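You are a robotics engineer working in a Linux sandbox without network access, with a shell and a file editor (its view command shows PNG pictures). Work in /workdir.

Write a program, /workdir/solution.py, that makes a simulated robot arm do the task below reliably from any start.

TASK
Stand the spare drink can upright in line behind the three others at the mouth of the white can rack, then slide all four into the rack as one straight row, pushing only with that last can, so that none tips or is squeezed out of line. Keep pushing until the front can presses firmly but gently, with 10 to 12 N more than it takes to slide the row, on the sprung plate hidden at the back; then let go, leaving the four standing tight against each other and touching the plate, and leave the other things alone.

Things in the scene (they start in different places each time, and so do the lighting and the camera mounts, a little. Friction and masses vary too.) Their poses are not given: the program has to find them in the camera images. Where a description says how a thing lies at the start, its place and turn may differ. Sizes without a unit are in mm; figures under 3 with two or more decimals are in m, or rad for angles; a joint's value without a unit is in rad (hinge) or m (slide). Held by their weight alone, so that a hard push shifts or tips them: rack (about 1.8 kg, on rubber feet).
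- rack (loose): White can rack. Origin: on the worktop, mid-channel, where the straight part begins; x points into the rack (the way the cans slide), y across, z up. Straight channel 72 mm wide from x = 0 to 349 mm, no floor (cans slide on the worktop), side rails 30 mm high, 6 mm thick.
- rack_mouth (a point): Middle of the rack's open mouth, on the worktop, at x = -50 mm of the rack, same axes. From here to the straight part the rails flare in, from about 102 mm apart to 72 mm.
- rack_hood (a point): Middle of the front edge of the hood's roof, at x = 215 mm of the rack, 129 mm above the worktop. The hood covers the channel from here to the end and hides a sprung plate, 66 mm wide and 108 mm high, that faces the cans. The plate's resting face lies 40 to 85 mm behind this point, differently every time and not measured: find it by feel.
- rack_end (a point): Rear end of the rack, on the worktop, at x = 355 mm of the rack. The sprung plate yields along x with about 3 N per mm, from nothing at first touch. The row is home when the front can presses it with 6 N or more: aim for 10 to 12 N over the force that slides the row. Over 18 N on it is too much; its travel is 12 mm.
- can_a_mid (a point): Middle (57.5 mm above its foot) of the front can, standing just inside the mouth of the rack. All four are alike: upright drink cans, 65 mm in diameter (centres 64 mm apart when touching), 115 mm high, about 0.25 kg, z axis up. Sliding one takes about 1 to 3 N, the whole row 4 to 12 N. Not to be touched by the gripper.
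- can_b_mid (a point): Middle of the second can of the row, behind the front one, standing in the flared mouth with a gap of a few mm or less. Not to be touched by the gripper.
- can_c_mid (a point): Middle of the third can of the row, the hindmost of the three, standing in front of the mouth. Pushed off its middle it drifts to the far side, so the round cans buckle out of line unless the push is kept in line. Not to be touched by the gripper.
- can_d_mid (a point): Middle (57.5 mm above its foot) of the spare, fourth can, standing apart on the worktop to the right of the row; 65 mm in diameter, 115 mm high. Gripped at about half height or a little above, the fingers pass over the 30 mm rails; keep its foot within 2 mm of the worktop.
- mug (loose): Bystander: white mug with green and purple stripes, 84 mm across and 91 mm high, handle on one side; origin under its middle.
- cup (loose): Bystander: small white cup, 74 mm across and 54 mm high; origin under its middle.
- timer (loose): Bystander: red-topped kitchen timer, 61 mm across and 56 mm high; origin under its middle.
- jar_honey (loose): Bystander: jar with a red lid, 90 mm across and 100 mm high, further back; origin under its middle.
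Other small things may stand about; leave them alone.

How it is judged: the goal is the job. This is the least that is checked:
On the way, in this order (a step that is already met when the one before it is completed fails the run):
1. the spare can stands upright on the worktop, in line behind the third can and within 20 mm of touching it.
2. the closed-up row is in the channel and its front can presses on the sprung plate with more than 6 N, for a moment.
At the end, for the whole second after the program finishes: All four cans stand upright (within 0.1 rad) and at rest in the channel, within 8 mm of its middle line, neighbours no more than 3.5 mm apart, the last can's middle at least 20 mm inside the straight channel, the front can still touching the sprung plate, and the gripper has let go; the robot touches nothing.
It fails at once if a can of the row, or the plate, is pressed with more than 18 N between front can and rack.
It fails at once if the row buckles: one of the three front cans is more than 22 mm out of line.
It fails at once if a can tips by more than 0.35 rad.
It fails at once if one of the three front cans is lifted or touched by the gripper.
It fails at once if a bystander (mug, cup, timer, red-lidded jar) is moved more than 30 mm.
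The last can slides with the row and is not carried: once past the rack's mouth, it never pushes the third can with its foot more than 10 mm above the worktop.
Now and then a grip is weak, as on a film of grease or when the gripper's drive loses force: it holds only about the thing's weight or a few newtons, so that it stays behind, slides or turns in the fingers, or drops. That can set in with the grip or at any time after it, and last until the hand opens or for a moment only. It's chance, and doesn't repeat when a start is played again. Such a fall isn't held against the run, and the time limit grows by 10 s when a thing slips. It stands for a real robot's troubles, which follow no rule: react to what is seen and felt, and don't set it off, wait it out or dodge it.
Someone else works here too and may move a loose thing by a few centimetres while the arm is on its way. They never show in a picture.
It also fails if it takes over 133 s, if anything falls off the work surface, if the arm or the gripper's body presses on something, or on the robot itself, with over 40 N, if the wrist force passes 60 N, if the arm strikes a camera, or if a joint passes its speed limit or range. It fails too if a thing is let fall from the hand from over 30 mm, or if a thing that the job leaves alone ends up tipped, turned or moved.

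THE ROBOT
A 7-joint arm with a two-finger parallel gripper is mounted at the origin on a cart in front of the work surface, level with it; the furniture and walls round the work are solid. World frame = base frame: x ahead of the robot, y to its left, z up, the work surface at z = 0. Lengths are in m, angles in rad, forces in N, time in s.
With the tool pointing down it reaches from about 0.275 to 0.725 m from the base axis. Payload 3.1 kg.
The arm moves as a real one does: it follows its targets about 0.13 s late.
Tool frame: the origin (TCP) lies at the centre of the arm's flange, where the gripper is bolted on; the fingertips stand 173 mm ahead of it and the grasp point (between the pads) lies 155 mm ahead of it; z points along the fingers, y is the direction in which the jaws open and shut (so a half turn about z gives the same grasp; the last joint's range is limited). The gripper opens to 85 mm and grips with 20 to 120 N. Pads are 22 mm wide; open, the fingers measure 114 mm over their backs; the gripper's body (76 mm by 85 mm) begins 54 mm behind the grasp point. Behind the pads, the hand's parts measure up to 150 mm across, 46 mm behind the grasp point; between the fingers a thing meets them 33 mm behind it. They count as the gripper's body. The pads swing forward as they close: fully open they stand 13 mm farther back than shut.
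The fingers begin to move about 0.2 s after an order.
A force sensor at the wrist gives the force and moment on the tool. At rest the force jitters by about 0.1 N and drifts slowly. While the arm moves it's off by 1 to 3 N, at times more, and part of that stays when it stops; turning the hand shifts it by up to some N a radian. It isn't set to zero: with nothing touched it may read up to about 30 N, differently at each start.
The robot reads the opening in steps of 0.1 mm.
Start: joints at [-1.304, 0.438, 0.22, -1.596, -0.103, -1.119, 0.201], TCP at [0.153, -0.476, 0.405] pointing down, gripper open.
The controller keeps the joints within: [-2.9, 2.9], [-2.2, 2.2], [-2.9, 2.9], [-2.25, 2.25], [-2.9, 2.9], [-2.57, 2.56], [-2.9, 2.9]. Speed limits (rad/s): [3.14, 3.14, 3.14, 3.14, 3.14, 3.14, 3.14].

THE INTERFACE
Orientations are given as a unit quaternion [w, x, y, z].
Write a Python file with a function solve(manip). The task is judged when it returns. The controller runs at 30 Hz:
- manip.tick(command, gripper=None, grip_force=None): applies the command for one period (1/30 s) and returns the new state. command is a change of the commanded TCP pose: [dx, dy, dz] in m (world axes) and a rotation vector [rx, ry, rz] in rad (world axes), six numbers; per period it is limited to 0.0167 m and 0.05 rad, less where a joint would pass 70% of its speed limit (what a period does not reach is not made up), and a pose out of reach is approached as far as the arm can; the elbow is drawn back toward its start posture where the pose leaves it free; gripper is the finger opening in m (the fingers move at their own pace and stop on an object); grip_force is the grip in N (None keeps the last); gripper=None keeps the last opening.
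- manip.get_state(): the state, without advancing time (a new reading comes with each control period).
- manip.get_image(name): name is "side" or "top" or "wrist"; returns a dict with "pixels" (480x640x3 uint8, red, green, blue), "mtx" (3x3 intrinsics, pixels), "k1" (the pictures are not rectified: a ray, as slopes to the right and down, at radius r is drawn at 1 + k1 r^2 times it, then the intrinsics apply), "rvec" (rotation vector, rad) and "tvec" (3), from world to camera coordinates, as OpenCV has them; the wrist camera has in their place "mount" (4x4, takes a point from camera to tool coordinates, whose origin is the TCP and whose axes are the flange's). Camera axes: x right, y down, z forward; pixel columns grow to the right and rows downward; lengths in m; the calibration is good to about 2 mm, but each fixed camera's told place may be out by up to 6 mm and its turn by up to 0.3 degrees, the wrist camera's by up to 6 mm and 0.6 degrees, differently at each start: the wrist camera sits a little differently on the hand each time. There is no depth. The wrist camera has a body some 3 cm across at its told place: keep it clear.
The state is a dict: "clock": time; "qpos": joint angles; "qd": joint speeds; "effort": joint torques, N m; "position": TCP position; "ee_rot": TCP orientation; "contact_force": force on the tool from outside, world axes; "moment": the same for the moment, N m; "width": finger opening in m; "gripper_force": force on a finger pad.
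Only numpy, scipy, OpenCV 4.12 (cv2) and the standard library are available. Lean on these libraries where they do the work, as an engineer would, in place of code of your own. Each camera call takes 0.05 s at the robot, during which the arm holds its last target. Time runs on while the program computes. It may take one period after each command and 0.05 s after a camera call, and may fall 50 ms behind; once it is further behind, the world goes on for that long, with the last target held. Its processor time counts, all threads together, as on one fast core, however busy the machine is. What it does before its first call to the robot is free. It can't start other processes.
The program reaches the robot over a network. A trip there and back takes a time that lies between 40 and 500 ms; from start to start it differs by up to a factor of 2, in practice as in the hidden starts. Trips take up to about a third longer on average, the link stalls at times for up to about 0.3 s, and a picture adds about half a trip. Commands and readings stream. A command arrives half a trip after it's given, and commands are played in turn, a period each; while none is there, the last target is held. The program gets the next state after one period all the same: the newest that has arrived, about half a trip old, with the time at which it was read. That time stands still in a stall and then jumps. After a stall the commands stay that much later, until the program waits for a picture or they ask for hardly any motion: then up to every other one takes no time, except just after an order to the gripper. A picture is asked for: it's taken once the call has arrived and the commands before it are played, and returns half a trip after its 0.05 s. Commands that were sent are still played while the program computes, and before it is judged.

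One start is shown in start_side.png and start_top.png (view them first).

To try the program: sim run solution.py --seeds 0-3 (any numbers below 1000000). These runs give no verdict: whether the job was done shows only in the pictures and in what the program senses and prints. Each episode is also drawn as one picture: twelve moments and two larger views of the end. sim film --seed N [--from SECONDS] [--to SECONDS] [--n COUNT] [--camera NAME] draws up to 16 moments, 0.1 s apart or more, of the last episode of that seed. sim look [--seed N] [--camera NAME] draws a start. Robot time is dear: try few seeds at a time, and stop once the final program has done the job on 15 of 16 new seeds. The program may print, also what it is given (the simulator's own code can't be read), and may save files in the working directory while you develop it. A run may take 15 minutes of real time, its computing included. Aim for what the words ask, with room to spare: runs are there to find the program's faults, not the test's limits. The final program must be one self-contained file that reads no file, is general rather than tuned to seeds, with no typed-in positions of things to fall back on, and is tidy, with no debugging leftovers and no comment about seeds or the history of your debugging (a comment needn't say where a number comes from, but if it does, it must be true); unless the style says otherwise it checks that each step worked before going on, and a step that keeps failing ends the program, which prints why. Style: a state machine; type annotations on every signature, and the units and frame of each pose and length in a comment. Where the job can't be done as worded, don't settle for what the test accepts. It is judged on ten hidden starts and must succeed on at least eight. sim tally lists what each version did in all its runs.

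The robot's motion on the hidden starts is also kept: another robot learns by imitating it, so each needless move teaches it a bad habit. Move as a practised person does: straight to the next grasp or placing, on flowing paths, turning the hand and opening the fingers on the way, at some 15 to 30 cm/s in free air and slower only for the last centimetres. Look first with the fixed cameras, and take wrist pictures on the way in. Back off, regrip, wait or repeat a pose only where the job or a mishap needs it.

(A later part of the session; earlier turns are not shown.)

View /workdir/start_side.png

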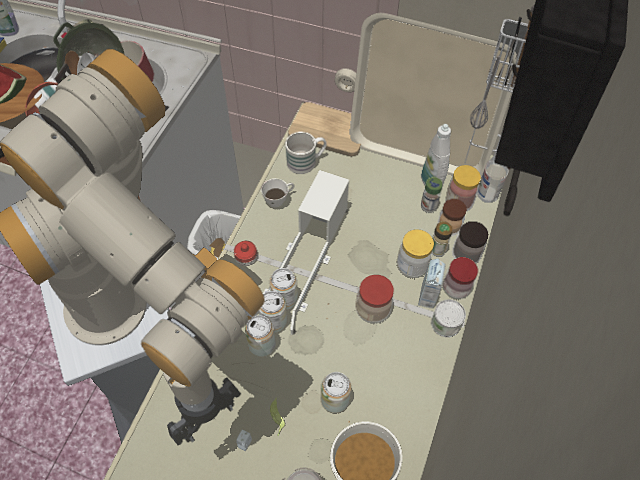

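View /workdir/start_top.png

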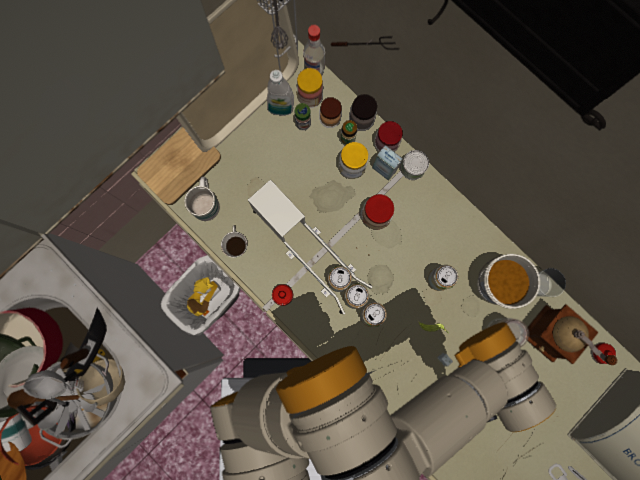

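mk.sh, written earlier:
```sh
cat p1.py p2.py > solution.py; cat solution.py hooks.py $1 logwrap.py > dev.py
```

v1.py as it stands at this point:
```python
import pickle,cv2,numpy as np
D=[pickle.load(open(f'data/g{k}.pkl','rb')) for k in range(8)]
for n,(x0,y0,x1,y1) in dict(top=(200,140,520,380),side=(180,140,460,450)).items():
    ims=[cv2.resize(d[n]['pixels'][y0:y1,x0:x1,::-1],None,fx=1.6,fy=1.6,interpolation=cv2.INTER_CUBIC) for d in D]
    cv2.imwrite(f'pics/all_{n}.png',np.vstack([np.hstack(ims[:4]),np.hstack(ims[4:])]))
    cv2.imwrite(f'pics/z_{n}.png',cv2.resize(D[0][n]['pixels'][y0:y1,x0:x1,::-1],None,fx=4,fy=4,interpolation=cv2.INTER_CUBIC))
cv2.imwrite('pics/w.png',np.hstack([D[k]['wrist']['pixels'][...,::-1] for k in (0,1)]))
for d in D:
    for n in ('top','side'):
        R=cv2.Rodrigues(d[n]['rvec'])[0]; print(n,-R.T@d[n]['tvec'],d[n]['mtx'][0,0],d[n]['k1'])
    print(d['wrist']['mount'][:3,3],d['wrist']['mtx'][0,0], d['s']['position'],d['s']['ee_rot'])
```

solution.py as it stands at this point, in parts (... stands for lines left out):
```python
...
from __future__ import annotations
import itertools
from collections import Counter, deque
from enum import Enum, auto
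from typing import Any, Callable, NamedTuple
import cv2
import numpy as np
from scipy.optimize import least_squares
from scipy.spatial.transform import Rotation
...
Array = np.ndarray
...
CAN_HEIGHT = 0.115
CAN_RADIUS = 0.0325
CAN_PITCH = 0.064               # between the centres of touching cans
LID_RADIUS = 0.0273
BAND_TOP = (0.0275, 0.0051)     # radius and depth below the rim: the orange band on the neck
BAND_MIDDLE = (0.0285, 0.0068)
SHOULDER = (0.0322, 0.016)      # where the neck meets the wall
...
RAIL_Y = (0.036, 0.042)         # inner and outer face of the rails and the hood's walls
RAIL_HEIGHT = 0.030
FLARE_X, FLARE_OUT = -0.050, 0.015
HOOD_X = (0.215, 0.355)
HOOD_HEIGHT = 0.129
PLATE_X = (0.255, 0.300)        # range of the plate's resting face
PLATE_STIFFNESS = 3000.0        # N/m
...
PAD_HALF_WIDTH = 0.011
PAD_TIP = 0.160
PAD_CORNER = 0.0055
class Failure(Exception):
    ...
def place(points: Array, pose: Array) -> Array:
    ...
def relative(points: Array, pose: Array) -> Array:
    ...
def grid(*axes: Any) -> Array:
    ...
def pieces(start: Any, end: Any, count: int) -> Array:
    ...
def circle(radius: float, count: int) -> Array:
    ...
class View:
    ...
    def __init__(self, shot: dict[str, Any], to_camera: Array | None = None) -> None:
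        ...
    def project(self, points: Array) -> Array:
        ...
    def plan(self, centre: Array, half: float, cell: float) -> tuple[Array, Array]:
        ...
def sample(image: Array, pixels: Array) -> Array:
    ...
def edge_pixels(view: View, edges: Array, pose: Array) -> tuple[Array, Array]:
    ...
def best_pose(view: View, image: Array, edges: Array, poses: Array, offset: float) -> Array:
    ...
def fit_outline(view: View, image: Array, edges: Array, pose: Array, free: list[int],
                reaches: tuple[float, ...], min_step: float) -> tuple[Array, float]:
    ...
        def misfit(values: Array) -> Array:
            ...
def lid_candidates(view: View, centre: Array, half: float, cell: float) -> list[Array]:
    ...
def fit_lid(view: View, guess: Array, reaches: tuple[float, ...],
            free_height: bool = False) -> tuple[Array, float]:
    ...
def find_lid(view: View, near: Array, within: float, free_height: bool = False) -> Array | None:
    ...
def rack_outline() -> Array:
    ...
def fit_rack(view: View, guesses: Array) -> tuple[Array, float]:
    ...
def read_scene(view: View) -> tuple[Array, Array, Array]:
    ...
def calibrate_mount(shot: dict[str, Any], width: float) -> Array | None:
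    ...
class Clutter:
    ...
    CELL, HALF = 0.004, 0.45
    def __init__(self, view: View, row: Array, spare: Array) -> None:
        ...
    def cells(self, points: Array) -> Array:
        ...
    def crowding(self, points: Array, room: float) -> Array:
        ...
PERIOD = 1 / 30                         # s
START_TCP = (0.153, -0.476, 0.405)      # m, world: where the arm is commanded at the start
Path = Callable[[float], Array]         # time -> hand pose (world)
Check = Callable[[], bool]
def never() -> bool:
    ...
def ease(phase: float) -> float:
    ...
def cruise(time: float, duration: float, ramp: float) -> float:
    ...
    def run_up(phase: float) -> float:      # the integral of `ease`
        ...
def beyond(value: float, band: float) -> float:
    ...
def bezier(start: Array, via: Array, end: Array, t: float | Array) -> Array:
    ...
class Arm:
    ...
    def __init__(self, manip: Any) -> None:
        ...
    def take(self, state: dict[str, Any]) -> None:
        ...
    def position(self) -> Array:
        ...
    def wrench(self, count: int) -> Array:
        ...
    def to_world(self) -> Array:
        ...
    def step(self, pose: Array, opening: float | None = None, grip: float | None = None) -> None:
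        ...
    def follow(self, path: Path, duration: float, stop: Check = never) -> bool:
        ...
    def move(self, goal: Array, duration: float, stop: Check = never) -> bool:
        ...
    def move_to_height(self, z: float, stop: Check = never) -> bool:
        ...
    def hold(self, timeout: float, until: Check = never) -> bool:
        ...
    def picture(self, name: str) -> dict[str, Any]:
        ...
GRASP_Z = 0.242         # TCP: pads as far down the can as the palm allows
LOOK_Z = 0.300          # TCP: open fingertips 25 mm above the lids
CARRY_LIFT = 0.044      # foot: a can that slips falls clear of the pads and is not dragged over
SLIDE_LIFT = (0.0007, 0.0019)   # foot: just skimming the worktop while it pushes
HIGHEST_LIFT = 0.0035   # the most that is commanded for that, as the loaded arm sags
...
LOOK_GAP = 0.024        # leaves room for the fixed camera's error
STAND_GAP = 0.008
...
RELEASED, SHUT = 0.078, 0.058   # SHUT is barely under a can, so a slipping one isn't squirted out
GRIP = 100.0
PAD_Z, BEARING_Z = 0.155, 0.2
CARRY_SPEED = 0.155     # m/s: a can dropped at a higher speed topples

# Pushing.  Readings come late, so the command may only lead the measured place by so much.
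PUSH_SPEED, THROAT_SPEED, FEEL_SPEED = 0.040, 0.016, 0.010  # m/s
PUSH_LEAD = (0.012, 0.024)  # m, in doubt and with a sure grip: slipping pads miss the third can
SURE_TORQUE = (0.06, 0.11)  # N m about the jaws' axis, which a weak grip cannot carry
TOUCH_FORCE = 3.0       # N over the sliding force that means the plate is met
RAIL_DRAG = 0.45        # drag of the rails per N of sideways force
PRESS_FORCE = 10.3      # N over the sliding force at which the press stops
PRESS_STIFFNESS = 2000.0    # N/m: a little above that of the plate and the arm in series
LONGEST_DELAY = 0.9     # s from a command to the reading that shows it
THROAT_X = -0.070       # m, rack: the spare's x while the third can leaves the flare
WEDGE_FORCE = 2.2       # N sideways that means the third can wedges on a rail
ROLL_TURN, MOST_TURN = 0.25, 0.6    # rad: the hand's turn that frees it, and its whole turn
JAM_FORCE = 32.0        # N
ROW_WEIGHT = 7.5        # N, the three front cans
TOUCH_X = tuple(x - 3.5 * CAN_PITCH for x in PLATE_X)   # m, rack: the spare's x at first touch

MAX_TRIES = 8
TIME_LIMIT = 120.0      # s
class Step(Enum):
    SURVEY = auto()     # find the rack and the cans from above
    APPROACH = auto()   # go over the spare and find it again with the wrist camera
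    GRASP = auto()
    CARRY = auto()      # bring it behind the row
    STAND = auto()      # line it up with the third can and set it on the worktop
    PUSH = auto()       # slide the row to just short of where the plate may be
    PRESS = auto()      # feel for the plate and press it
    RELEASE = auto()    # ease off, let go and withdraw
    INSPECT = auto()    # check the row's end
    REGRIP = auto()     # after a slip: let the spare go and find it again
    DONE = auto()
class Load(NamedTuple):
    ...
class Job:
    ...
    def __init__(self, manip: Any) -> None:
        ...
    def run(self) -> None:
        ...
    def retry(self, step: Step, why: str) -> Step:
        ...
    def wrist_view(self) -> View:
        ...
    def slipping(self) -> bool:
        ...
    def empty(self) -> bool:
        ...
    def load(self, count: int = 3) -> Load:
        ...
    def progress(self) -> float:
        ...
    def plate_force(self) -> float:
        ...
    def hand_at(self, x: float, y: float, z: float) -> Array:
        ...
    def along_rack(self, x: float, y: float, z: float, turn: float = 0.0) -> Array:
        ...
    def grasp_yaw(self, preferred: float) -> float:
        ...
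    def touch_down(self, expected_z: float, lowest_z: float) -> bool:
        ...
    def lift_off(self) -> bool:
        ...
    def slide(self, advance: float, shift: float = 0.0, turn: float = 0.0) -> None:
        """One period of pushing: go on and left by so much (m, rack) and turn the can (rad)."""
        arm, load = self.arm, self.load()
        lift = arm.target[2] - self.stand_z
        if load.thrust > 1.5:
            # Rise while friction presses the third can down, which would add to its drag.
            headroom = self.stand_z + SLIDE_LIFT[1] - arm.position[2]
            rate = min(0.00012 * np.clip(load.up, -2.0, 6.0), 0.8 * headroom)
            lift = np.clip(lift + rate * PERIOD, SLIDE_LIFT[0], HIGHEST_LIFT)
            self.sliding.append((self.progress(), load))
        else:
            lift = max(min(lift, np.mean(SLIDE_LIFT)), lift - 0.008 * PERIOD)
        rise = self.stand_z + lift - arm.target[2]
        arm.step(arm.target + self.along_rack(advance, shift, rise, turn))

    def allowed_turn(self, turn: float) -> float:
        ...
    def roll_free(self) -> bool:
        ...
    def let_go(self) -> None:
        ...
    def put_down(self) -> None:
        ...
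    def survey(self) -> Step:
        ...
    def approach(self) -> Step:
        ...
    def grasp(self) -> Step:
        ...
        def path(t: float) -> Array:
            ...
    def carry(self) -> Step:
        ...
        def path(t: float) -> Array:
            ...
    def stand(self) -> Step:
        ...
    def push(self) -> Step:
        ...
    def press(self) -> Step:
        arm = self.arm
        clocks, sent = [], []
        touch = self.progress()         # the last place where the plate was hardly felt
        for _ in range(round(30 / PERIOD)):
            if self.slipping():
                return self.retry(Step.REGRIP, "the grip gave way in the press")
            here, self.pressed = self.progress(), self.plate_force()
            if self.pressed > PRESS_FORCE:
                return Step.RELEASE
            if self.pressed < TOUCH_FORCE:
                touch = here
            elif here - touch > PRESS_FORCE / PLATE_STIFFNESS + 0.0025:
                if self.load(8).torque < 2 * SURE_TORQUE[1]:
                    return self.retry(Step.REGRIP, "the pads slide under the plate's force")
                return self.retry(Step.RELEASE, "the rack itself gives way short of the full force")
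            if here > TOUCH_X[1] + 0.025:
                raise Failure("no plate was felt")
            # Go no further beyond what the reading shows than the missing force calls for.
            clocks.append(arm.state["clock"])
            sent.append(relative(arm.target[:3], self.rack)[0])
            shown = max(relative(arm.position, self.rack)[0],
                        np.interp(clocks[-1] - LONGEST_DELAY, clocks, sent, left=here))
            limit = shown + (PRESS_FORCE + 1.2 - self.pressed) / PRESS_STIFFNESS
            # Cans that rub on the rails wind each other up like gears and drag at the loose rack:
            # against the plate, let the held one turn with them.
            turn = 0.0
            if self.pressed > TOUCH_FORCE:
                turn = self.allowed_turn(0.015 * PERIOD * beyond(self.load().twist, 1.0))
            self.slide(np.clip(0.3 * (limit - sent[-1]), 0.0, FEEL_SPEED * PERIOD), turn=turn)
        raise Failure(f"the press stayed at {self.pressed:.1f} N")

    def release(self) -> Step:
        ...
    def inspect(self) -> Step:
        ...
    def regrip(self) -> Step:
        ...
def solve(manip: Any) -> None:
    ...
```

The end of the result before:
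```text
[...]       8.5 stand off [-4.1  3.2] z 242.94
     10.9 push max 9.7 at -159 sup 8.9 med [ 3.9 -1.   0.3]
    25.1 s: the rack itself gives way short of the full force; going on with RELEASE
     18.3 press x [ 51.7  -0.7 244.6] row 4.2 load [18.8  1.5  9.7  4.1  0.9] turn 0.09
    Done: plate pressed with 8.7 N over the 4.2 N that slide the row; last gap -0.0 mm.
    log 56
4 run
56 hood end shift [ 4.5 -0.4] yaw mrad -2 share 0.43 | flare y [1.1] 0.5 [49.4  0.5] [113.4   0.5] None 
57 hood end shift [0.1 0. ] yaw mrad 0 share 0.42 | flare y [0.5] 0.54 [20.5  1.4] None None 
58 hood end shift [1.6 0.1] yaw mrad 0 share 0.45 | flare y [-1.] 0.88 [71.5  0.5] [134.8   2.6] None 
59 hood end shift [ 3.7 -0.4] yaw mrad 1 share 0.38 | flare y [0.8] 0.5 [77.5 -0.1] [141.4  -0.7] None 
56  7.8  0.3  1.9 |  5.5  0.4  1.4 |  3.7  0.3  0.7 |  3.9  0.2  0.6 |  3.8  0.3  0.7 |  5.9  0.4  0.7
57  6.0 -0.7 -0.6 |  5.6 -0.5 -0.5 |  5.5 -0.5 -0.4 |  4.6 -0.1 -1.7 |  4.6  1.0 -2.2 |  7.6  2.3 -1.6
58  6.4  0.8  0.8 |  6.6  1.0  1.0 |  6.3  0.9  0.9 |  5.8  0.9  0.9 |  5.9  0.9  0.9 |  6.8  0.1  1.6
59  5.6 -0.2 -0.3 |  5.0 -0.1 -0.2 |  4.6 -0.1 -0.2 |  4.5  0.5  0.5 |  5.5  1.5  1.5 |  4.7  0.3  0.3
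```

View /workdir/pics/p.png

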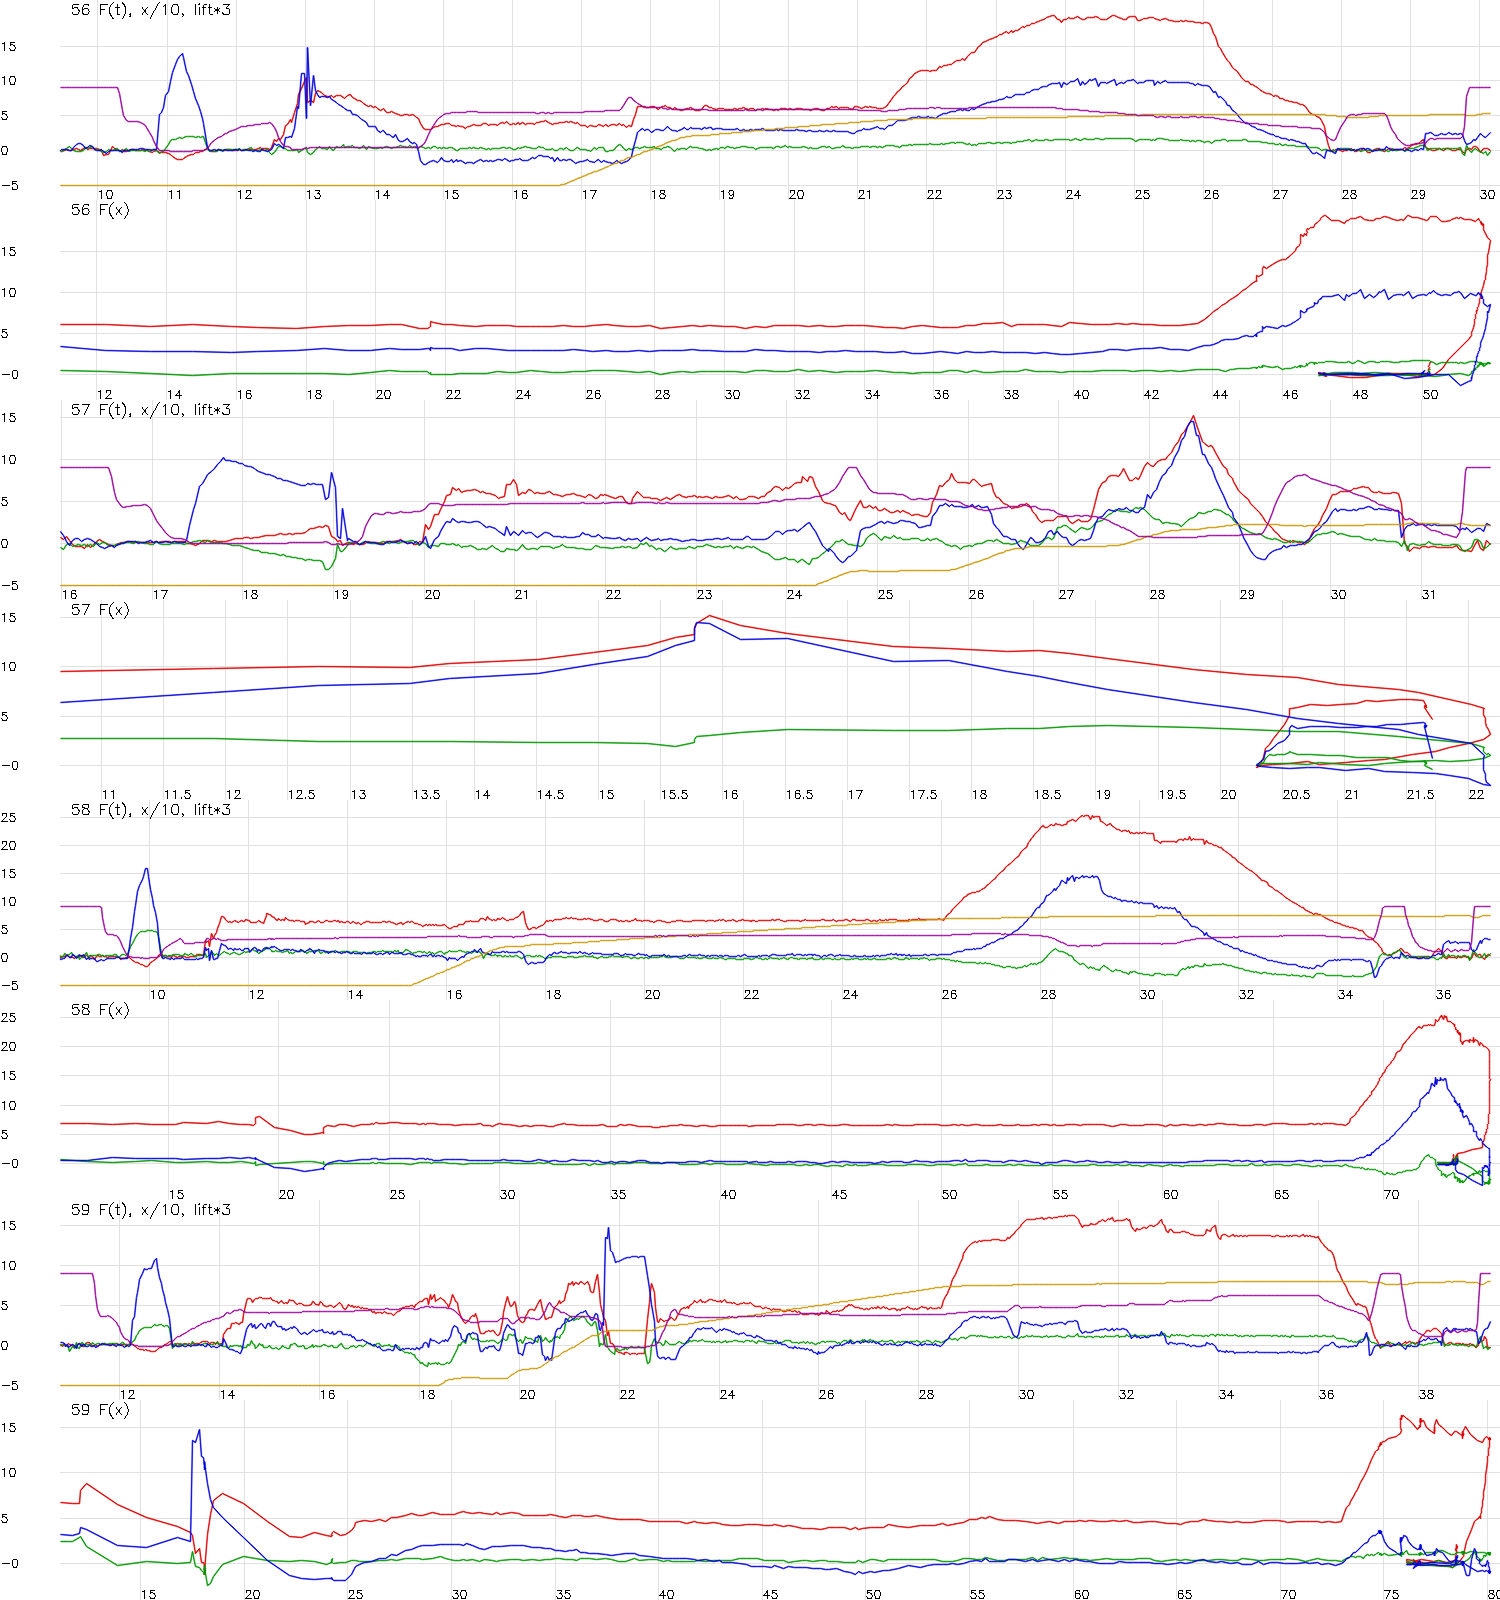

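```bash
cd /workdir && python3 - <<'E'
def rep(a,b):
    global s
    assert s.count(a)==1,a
    s=s.replace(a,b)
s=open('p2.py').read()
rep("WEDGE_FORCE = 2.2       #","WEDGE_FORCE = 3.0       #")
rep("lift = max(min(lift, np.mean(SLIDE_LIFT)), lift - 0.008 * PERIOD)","lift = max(min(lift, SLIDE_LIFT[1]), lift - 0.008 * PERIOD)")
rep("""        touch = self.progress()         # the last place where the plate was hardly felt
""","""        touch, peak = self.progress(), 0.0      # where the plate was last hardly felt; most since
""")
rep("""            here, self.pressed = self.progress(), self.plate_force()
            if self.pressed > PRESS_FORCE:
                return Step.RELEASE
            if self.pressed < TOUCH_FORCE:
                touch = here
            elif here - touch > PRESS_FORCE / PLATE_STIFFNESS + 0.0025:
""","""            here = self.progress()
            self.pressed = self.plate_force() if here > TOUCH_X[0] - 0.005 else 0.0
            peak = max(peak, self.pressed)
            if self.pressed > PRESS_FORCE:
                return Step.RELEASE
            if self.pressed < TOUCH_FORCE:
                touch, peak = here, 0.0
            elif here - touch > PRESS_FORCE / PLATE_STIFFNESS + 0.0025 and peak > HOME_FORCE:
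""")
rep("""                return self.retry(Step.RELEASE, "the rack itself gives way short of the full force")
""","""                return self.retry(Step.RELEASE, f"the rack itself gives way at {peak:.1f} N")
""")
rep("""RAIL_DRAG =""","""HOME_FORCE = 6.5        # N over it that no mere change of drag explains
RAIL_DRAG =""")
open('p2.py','w').write(s)
E
sh mk.sh; awk 'length>100{print FILENAME": "FNR": "length}' solution.py; grep -n "def press" -A42 solution.py; md5sum solution.py;  sim run solution.py --seeds 45,50-56 2>&1 | grep -v drawn | cut -c1-220
```

```text
838:    def press(self) -> Step:
839-        arm = self.arm
840-        clocks, sent = [], []
841-        touch, peak = self.progress(), 0.0      # where the plate was last hardly felt; most since
842-        for _ in range(round(30 / PERIOD)):
843-            if self.slipping():
844-                return self.retry(Step.REGRIP, "the grip gave way in the press")
845-            here = self.progress()
846-            self.pressed = self.plate_force() if here > TOUCH_X[0] - 0.005 else 0.0
847-            peak = max(peak, self.pressed)
848-            if self.pressed > PRESS_FORCE:
849-                return Step.RELEASE
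850-            if self.pressed < TOUCH_FORCE:
851-                touch, peak = here, 0.0
852-            elif here - touch > PRESS_FORCE / PLATE_STIFFNESS + 0.0025 and peak > HOME_FORCE:
853-                if self.load(8).torque < 2 * SURE_TORQUE[1]:
854-                    return self.retry(Step.REGRIP, "the pads slide under the plate's force")
855-                return self.retry(Step.RELEASE, f"the rack itself gives way at {peak:.1f} N")
856-            if here > TOUCH_X[1] + 0.025:
857-                raise Failure("no plate was felt")
858-            # Go no further beyond what the reading shows than the missing force calls for.
859-            clocks.append(arm.state["clock"])
860-            sent.append(relative(arm.target[:3], self.rack)[0])
861-            shown = max(relative(arm.position, self.rack)[0],
862-                        np.interp(clocks[-1] - LONGEST_DELAY, clocks, sent, left=here))
863-            limit = shown + (PRESS_FORCE + 1.2 - self.pressed) / PRESS_STIFFNESS
864-            # Cans that rub on the rails wind each other up like gears and drag at the loose rack:
865-            # against the plate, let the held one turn with them.
866-            turn = 0.0
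867-            if self.pressed > TOUCH_FORCE:
868-                turn = self.allowed_turn(0.015 * PERIOD * beyond(self.load().twist, 1.0))
869-            self.slide(np.clip(0.3 * (limit - sent[-1]), 0.0, FEEL_SPEED * PERIOD), turn=turn)
870-        raise Failure(f"the press stayed at {self.pressed:.1f} N")
871-
872-    def release(self) -> Step:
873-        arm = self.arm
874-        # Ease off until friction alone holds the row against the plate, so nothing springs back.
875-        start, back, furthest = arm.target, 0.0, self.progress()
876-        recoil = max(self.pressed - self.row_force, 0.0) / PLATE_STIFFNESS
877-        most = relative(start[:3], self.rack)[0] - furthest + recoil + 0.003
878-        for tick in range(round(6 / PERIOD)):
879-            thrust, furthest = self.load().thrust, max(furthest, self.progress())
880-            if thrust < 3.5 or back >= most:
10e3b2547bf33060d8c9ea324532fdfe  solution.py
seed 45: ran (36.73 s, 0.4 s of it while the program computed)
  peaks (forces smoothed over 0.04 s; joint_speed as a share of its limit): {'wrist_N': 22.23, 'joint_speed': 0.3}
  printed:
    29.5 s: the rack itself gives way at 9.2 N; going on with RELEASE
    Done: plate pressed with 7.9 N over the 5.7 N that slide the row; last gap 1.1 mm.
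seed 50: ran (39.93 s, 0.74 s of it while the program computed)
  peaks (forces smoothed over 0.04 s; joint_speed as a share of its limit): {'wrist_N': 23.31, 'joint_speed': 0.32}
  printed:
    17.1 s: the third can wedges on a rail; rolling it free
    Done: plate pressed with 10.3 N over the 4.1 N that slide the row; last gap -0.1 mm.
seed 51: ran (37.5 s, 0.67 s of it while the program computed)
  peaks (forces smoothed over 0.04 s; joint_speed as a share of its limit): {'wrist_N': 17.16, 'joint_speed': 0.22}
  printed:
    30.5 s: the rack itself gives way at 10.2 N; going on with RELEASE
    Done: plate pressed with 10.0 N over the 4.4 N that slide the row; last gap 0.7 mm.
seed 52: ran (33.08 s, 0.6 s of it while the program computed)
  peaks (forces smoothed over 0.04 s; joint_speed as a share of its limit): {'wrist_N': 18.18, 'joint_speed': 0.27}
  printed:
    15.1 s: the third can wedges on a rail; rolling it free
    Done: plate pressed with 10.3 N over the 3.9 N that slide the row; last gap -0.1 mm.
seed 53: ran (38.74 s, 0.24 s of it while the program computed)
  peaks (forces smoothed over 0.04 s; joint_speed as a share of its limit): {'wrist_N': 19.48, 'joint_speed': 0.28}
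  printed:
    Done: plate pressed with 10.5 N over the 4.3 N that slide the row; last gap -0.5 mm.
seed 54: ran (33.32 s, 0.47 s of it while the program computed)
  peaks (forces smoothed over 0.04 s; joint_speed as a share of its limit): {'wrist_N': 27.22, 'joint_speed': 0.27}; upsets: ['can_d was moved 30 mm at 2.7 s']
  printed:
    17.2 s: the third can wedges on a rail; rolling it free
    19.0 s: the third can wedges on a rail; rolling it free
    Done: plate pressed with 10.3 N over the 3.5 N that slide the row; last gap 0.2 mm.
seed 55: ran (39.44 s, 0.26 s of it while the program computed)
  peaks (forces smoothed over 0.04 s; joint_speed as a share of its limit): {'wrist_N': 18.85, 'joint_speed': 0.25}; upsets: ['can_d was moved 21 mm at 2.8 s']
  printed:
    Done: plate pressed with 10.5 N over the 4.7 N that slide the row; last gap 0.7 mm.
seed 56: ran (38.18 s, 0.5 s of it while the program computed)
  peaks (forces smoothed over 0.04 s; joint_speed as a share of its limit): {'wrist_N': 19.38, 'joint_speed': 0.3}
  printed:
    15.9 s: the third can wedges on a rail; rolling it free
    Done: plate pressed with 10.4 N over the 4.4 N that slide the row; last gap -0.6 mm.
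8 run
```

```bash
cd /workdir && sim run solution.py --seeds 57-65 2>&1 | grep -v drawn | cut -c1-220; python3 - <<'E'
import glob,cv2,numpy as np,re
ims=[]
for s in range(50,66):
    f=max(glob.glob(f'pics/film_*_{s}.png'),key=lambda f:int(f.split('_')[1])); im=cv2.imread(f)[675:,:600]
    im=cv2.resize(im,(400,300),interpolation=cv2.INTER_AREA); cv2.putText(im,str(s),(340,30),0,1,(0,0,255),2); ims.append(im)
cv2.imwrite('pics/w.png',np.vstack([np.hstack(ims[i:i+4]) for i in range(0,16,4)]))
E
sim tally | tail -2
```

View /workdir/pics/w.png

```text
seed 57: ran (35.15 s, 0.47 s of it while the program computed)
  peaks (forces smoothed over 0.04 s; joint_speed as a share of its limit): {'wrist_N': 18.15, 'joint_speed': 0.3}
  printed:
    Done: plate pressed with 10.4 N over the 5.8 N that slide the row; last gap 0.3 mm.
seed 58: ran (36.9 s, 0.53 s of it while the program computed)
  peaks (forces smoothed over 0.04 s; joint_speed as a share of its limit): {'wrist_N': 18.5, 'joint_speed': 0.27}; upsets: ['can_d was moved 17 mm at 2.3 s']
  printed:
    30.0 s: the rack itself gives way at 10.0 N; going on with RELEASE
    Done: plate pressed with 9.3 N over the 5.6 N that slide the row; last gap 0.2 mm.
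seed 59: ran (30.93 s, 0.64 s of it while the program computed)
  peaks (forces smoothed over 0.04 s; joint_speed as a share of its limit): {'wrist_N': 16.33, 'joint_speed': 0.28}; upsets: ['can_d was moved 15 mm at 2.7 s']
  printed:
    Done: plate pressed with 10.3 N over the 4.4 N that slide the row; last gap 0.3 mm.
seed 60: ran (29.31 s, 0.53 s of it while the program computed)
  peaks (forces smoothed over 0.04 s; joint_speed as a share of its limit): {'wrist_N': 18.28, 'joint_speed': 0.29}
  printed:
    14.5 s: the third can wedges on a rail; rolling it free
    22.8 s: the rack itself gives way at 8.2 N; going on with RELEASE
    Done: plate pressed with 7.9 N over the 3.6 N that slide the row; last gap 0.0 mm.
seed 61: ran (30.81 s, 0.31 s of it while the program computed)
  peaks (forces smoothed over 0.04 s; joint_speed as a share of its limit): {'wrist_N': 20.28, 'joint_speed': 0.3}; upsets: ['can_d was moved 24 mm at 2.4 s']
  printed:
    17.6 s: the third can wedges on a rail; rolling it free
    Done: plate pressed with 10.5 N over the 3.7 N that slide the row; last gap -0.0 mm.
seed 62: ran (33.36 s, 0.38 s of it while the program computed)
  peaks (forces smoothed over 0.04 s; joint_speed as a share of its limit): {'wrist_N': 15.25, 'joint_speed': 0.31}; upsets: ['can_d was moved 25 mm at 2.4 s']
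  printed:
    16.2 s: the third can wedges on a rail; rolling it free
    Done: plate pressed with 10.3 N over the 3.8 N that slide the row; last gap 0.4 mm.
seed 63: ran (34.5 s, 0.49 s of it while the program computed)
  peaks (forces smoothed over 0.04 s; joint_speed as a share of its limit): {'wrist_N': 17.24, 'joint_speed': 0.32}; upsets: ['can_d was moved 30 mm at 2.8 s']
  printed:
    Done: plate pressed with 10.3 N over the 4.3 N that slide the row; last gap -0.5 mm.
seed 64: ran (31.37 s, 0.59 s of it while the program computed)
  peaks (forces smoothed over 0.04 s; joint_speed as a share of its limit): {'wrist_N': 17.87, 'joint_speed': 0.29}; upsets: ['can_d was moved 25 mm at 2.1 s']
  printed:
    16.7 s: the third can wedges on a rail; rolling it free
    Done: plate pressed with 10.3 N over the 4.3 N that slide the row; last gap -0.2 mm.
seed 65: ran (46.25 s, 0.18 s of it while the program computed)
  peaks (forces smoothed over 0.04 s; joint_speed as a share of its limit): {'wrist_N': 25.76, 'joint_speed': 0.27}; upsets: ['can_d was moved 23 mm at 2.2 s']
  printed:
    5.4 s: the grip gave way in the carry; going on with REGRIP
    16.6 s: the can's weight did not come onto the hand; going on with REGRIP
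    26.0 s: the third can wedges on a rail; rolling it free
    Done: plate pressed with 10.3 N over the 5.8 N that slide the row; last gap 0.1 mm.
9 run
version 27, dev.py: 4 runs, on seeds 18-19,45,48; peak wrist force 28 N, highest fall 0 mm, largest shift of a thing to be left alone 0 mm
version 28, solution.py as it stands: 17 runs, on seeds 45,50-65; peak wrist force 27 N, highest fall 0 mm, largest shift of a thing to be left alone 0 mm
```

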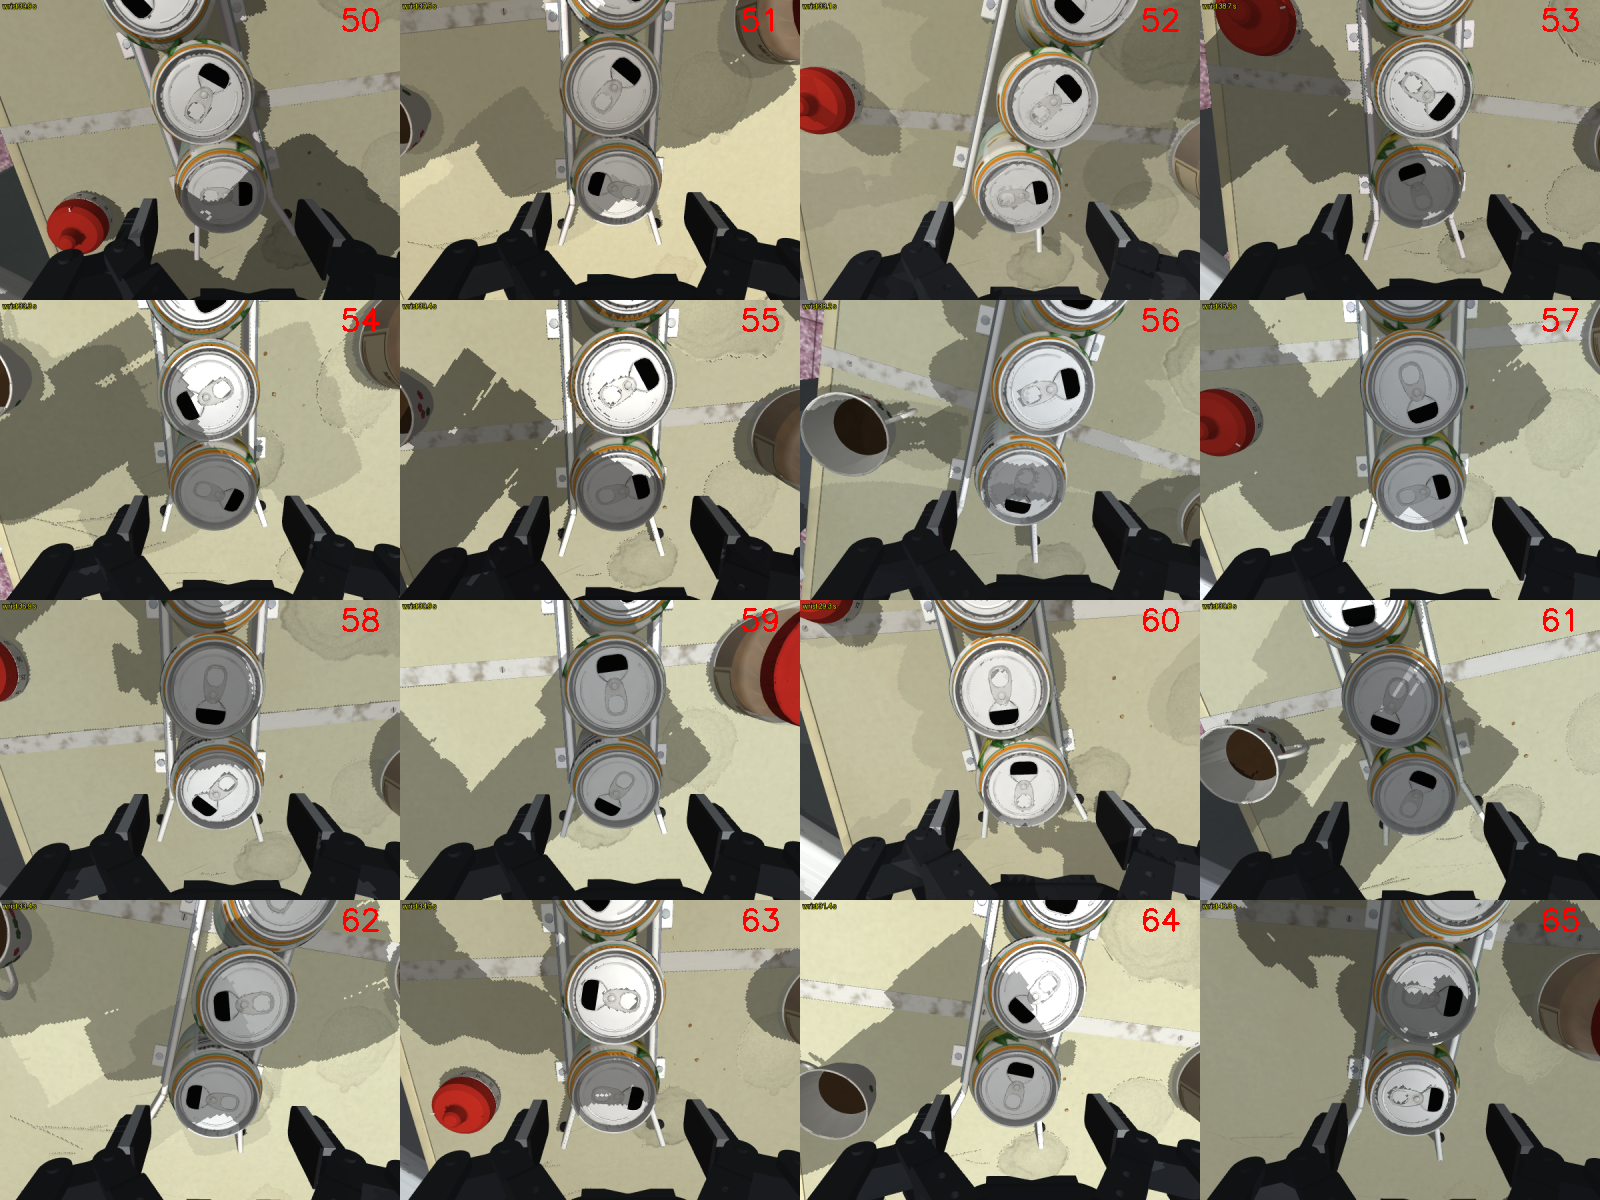

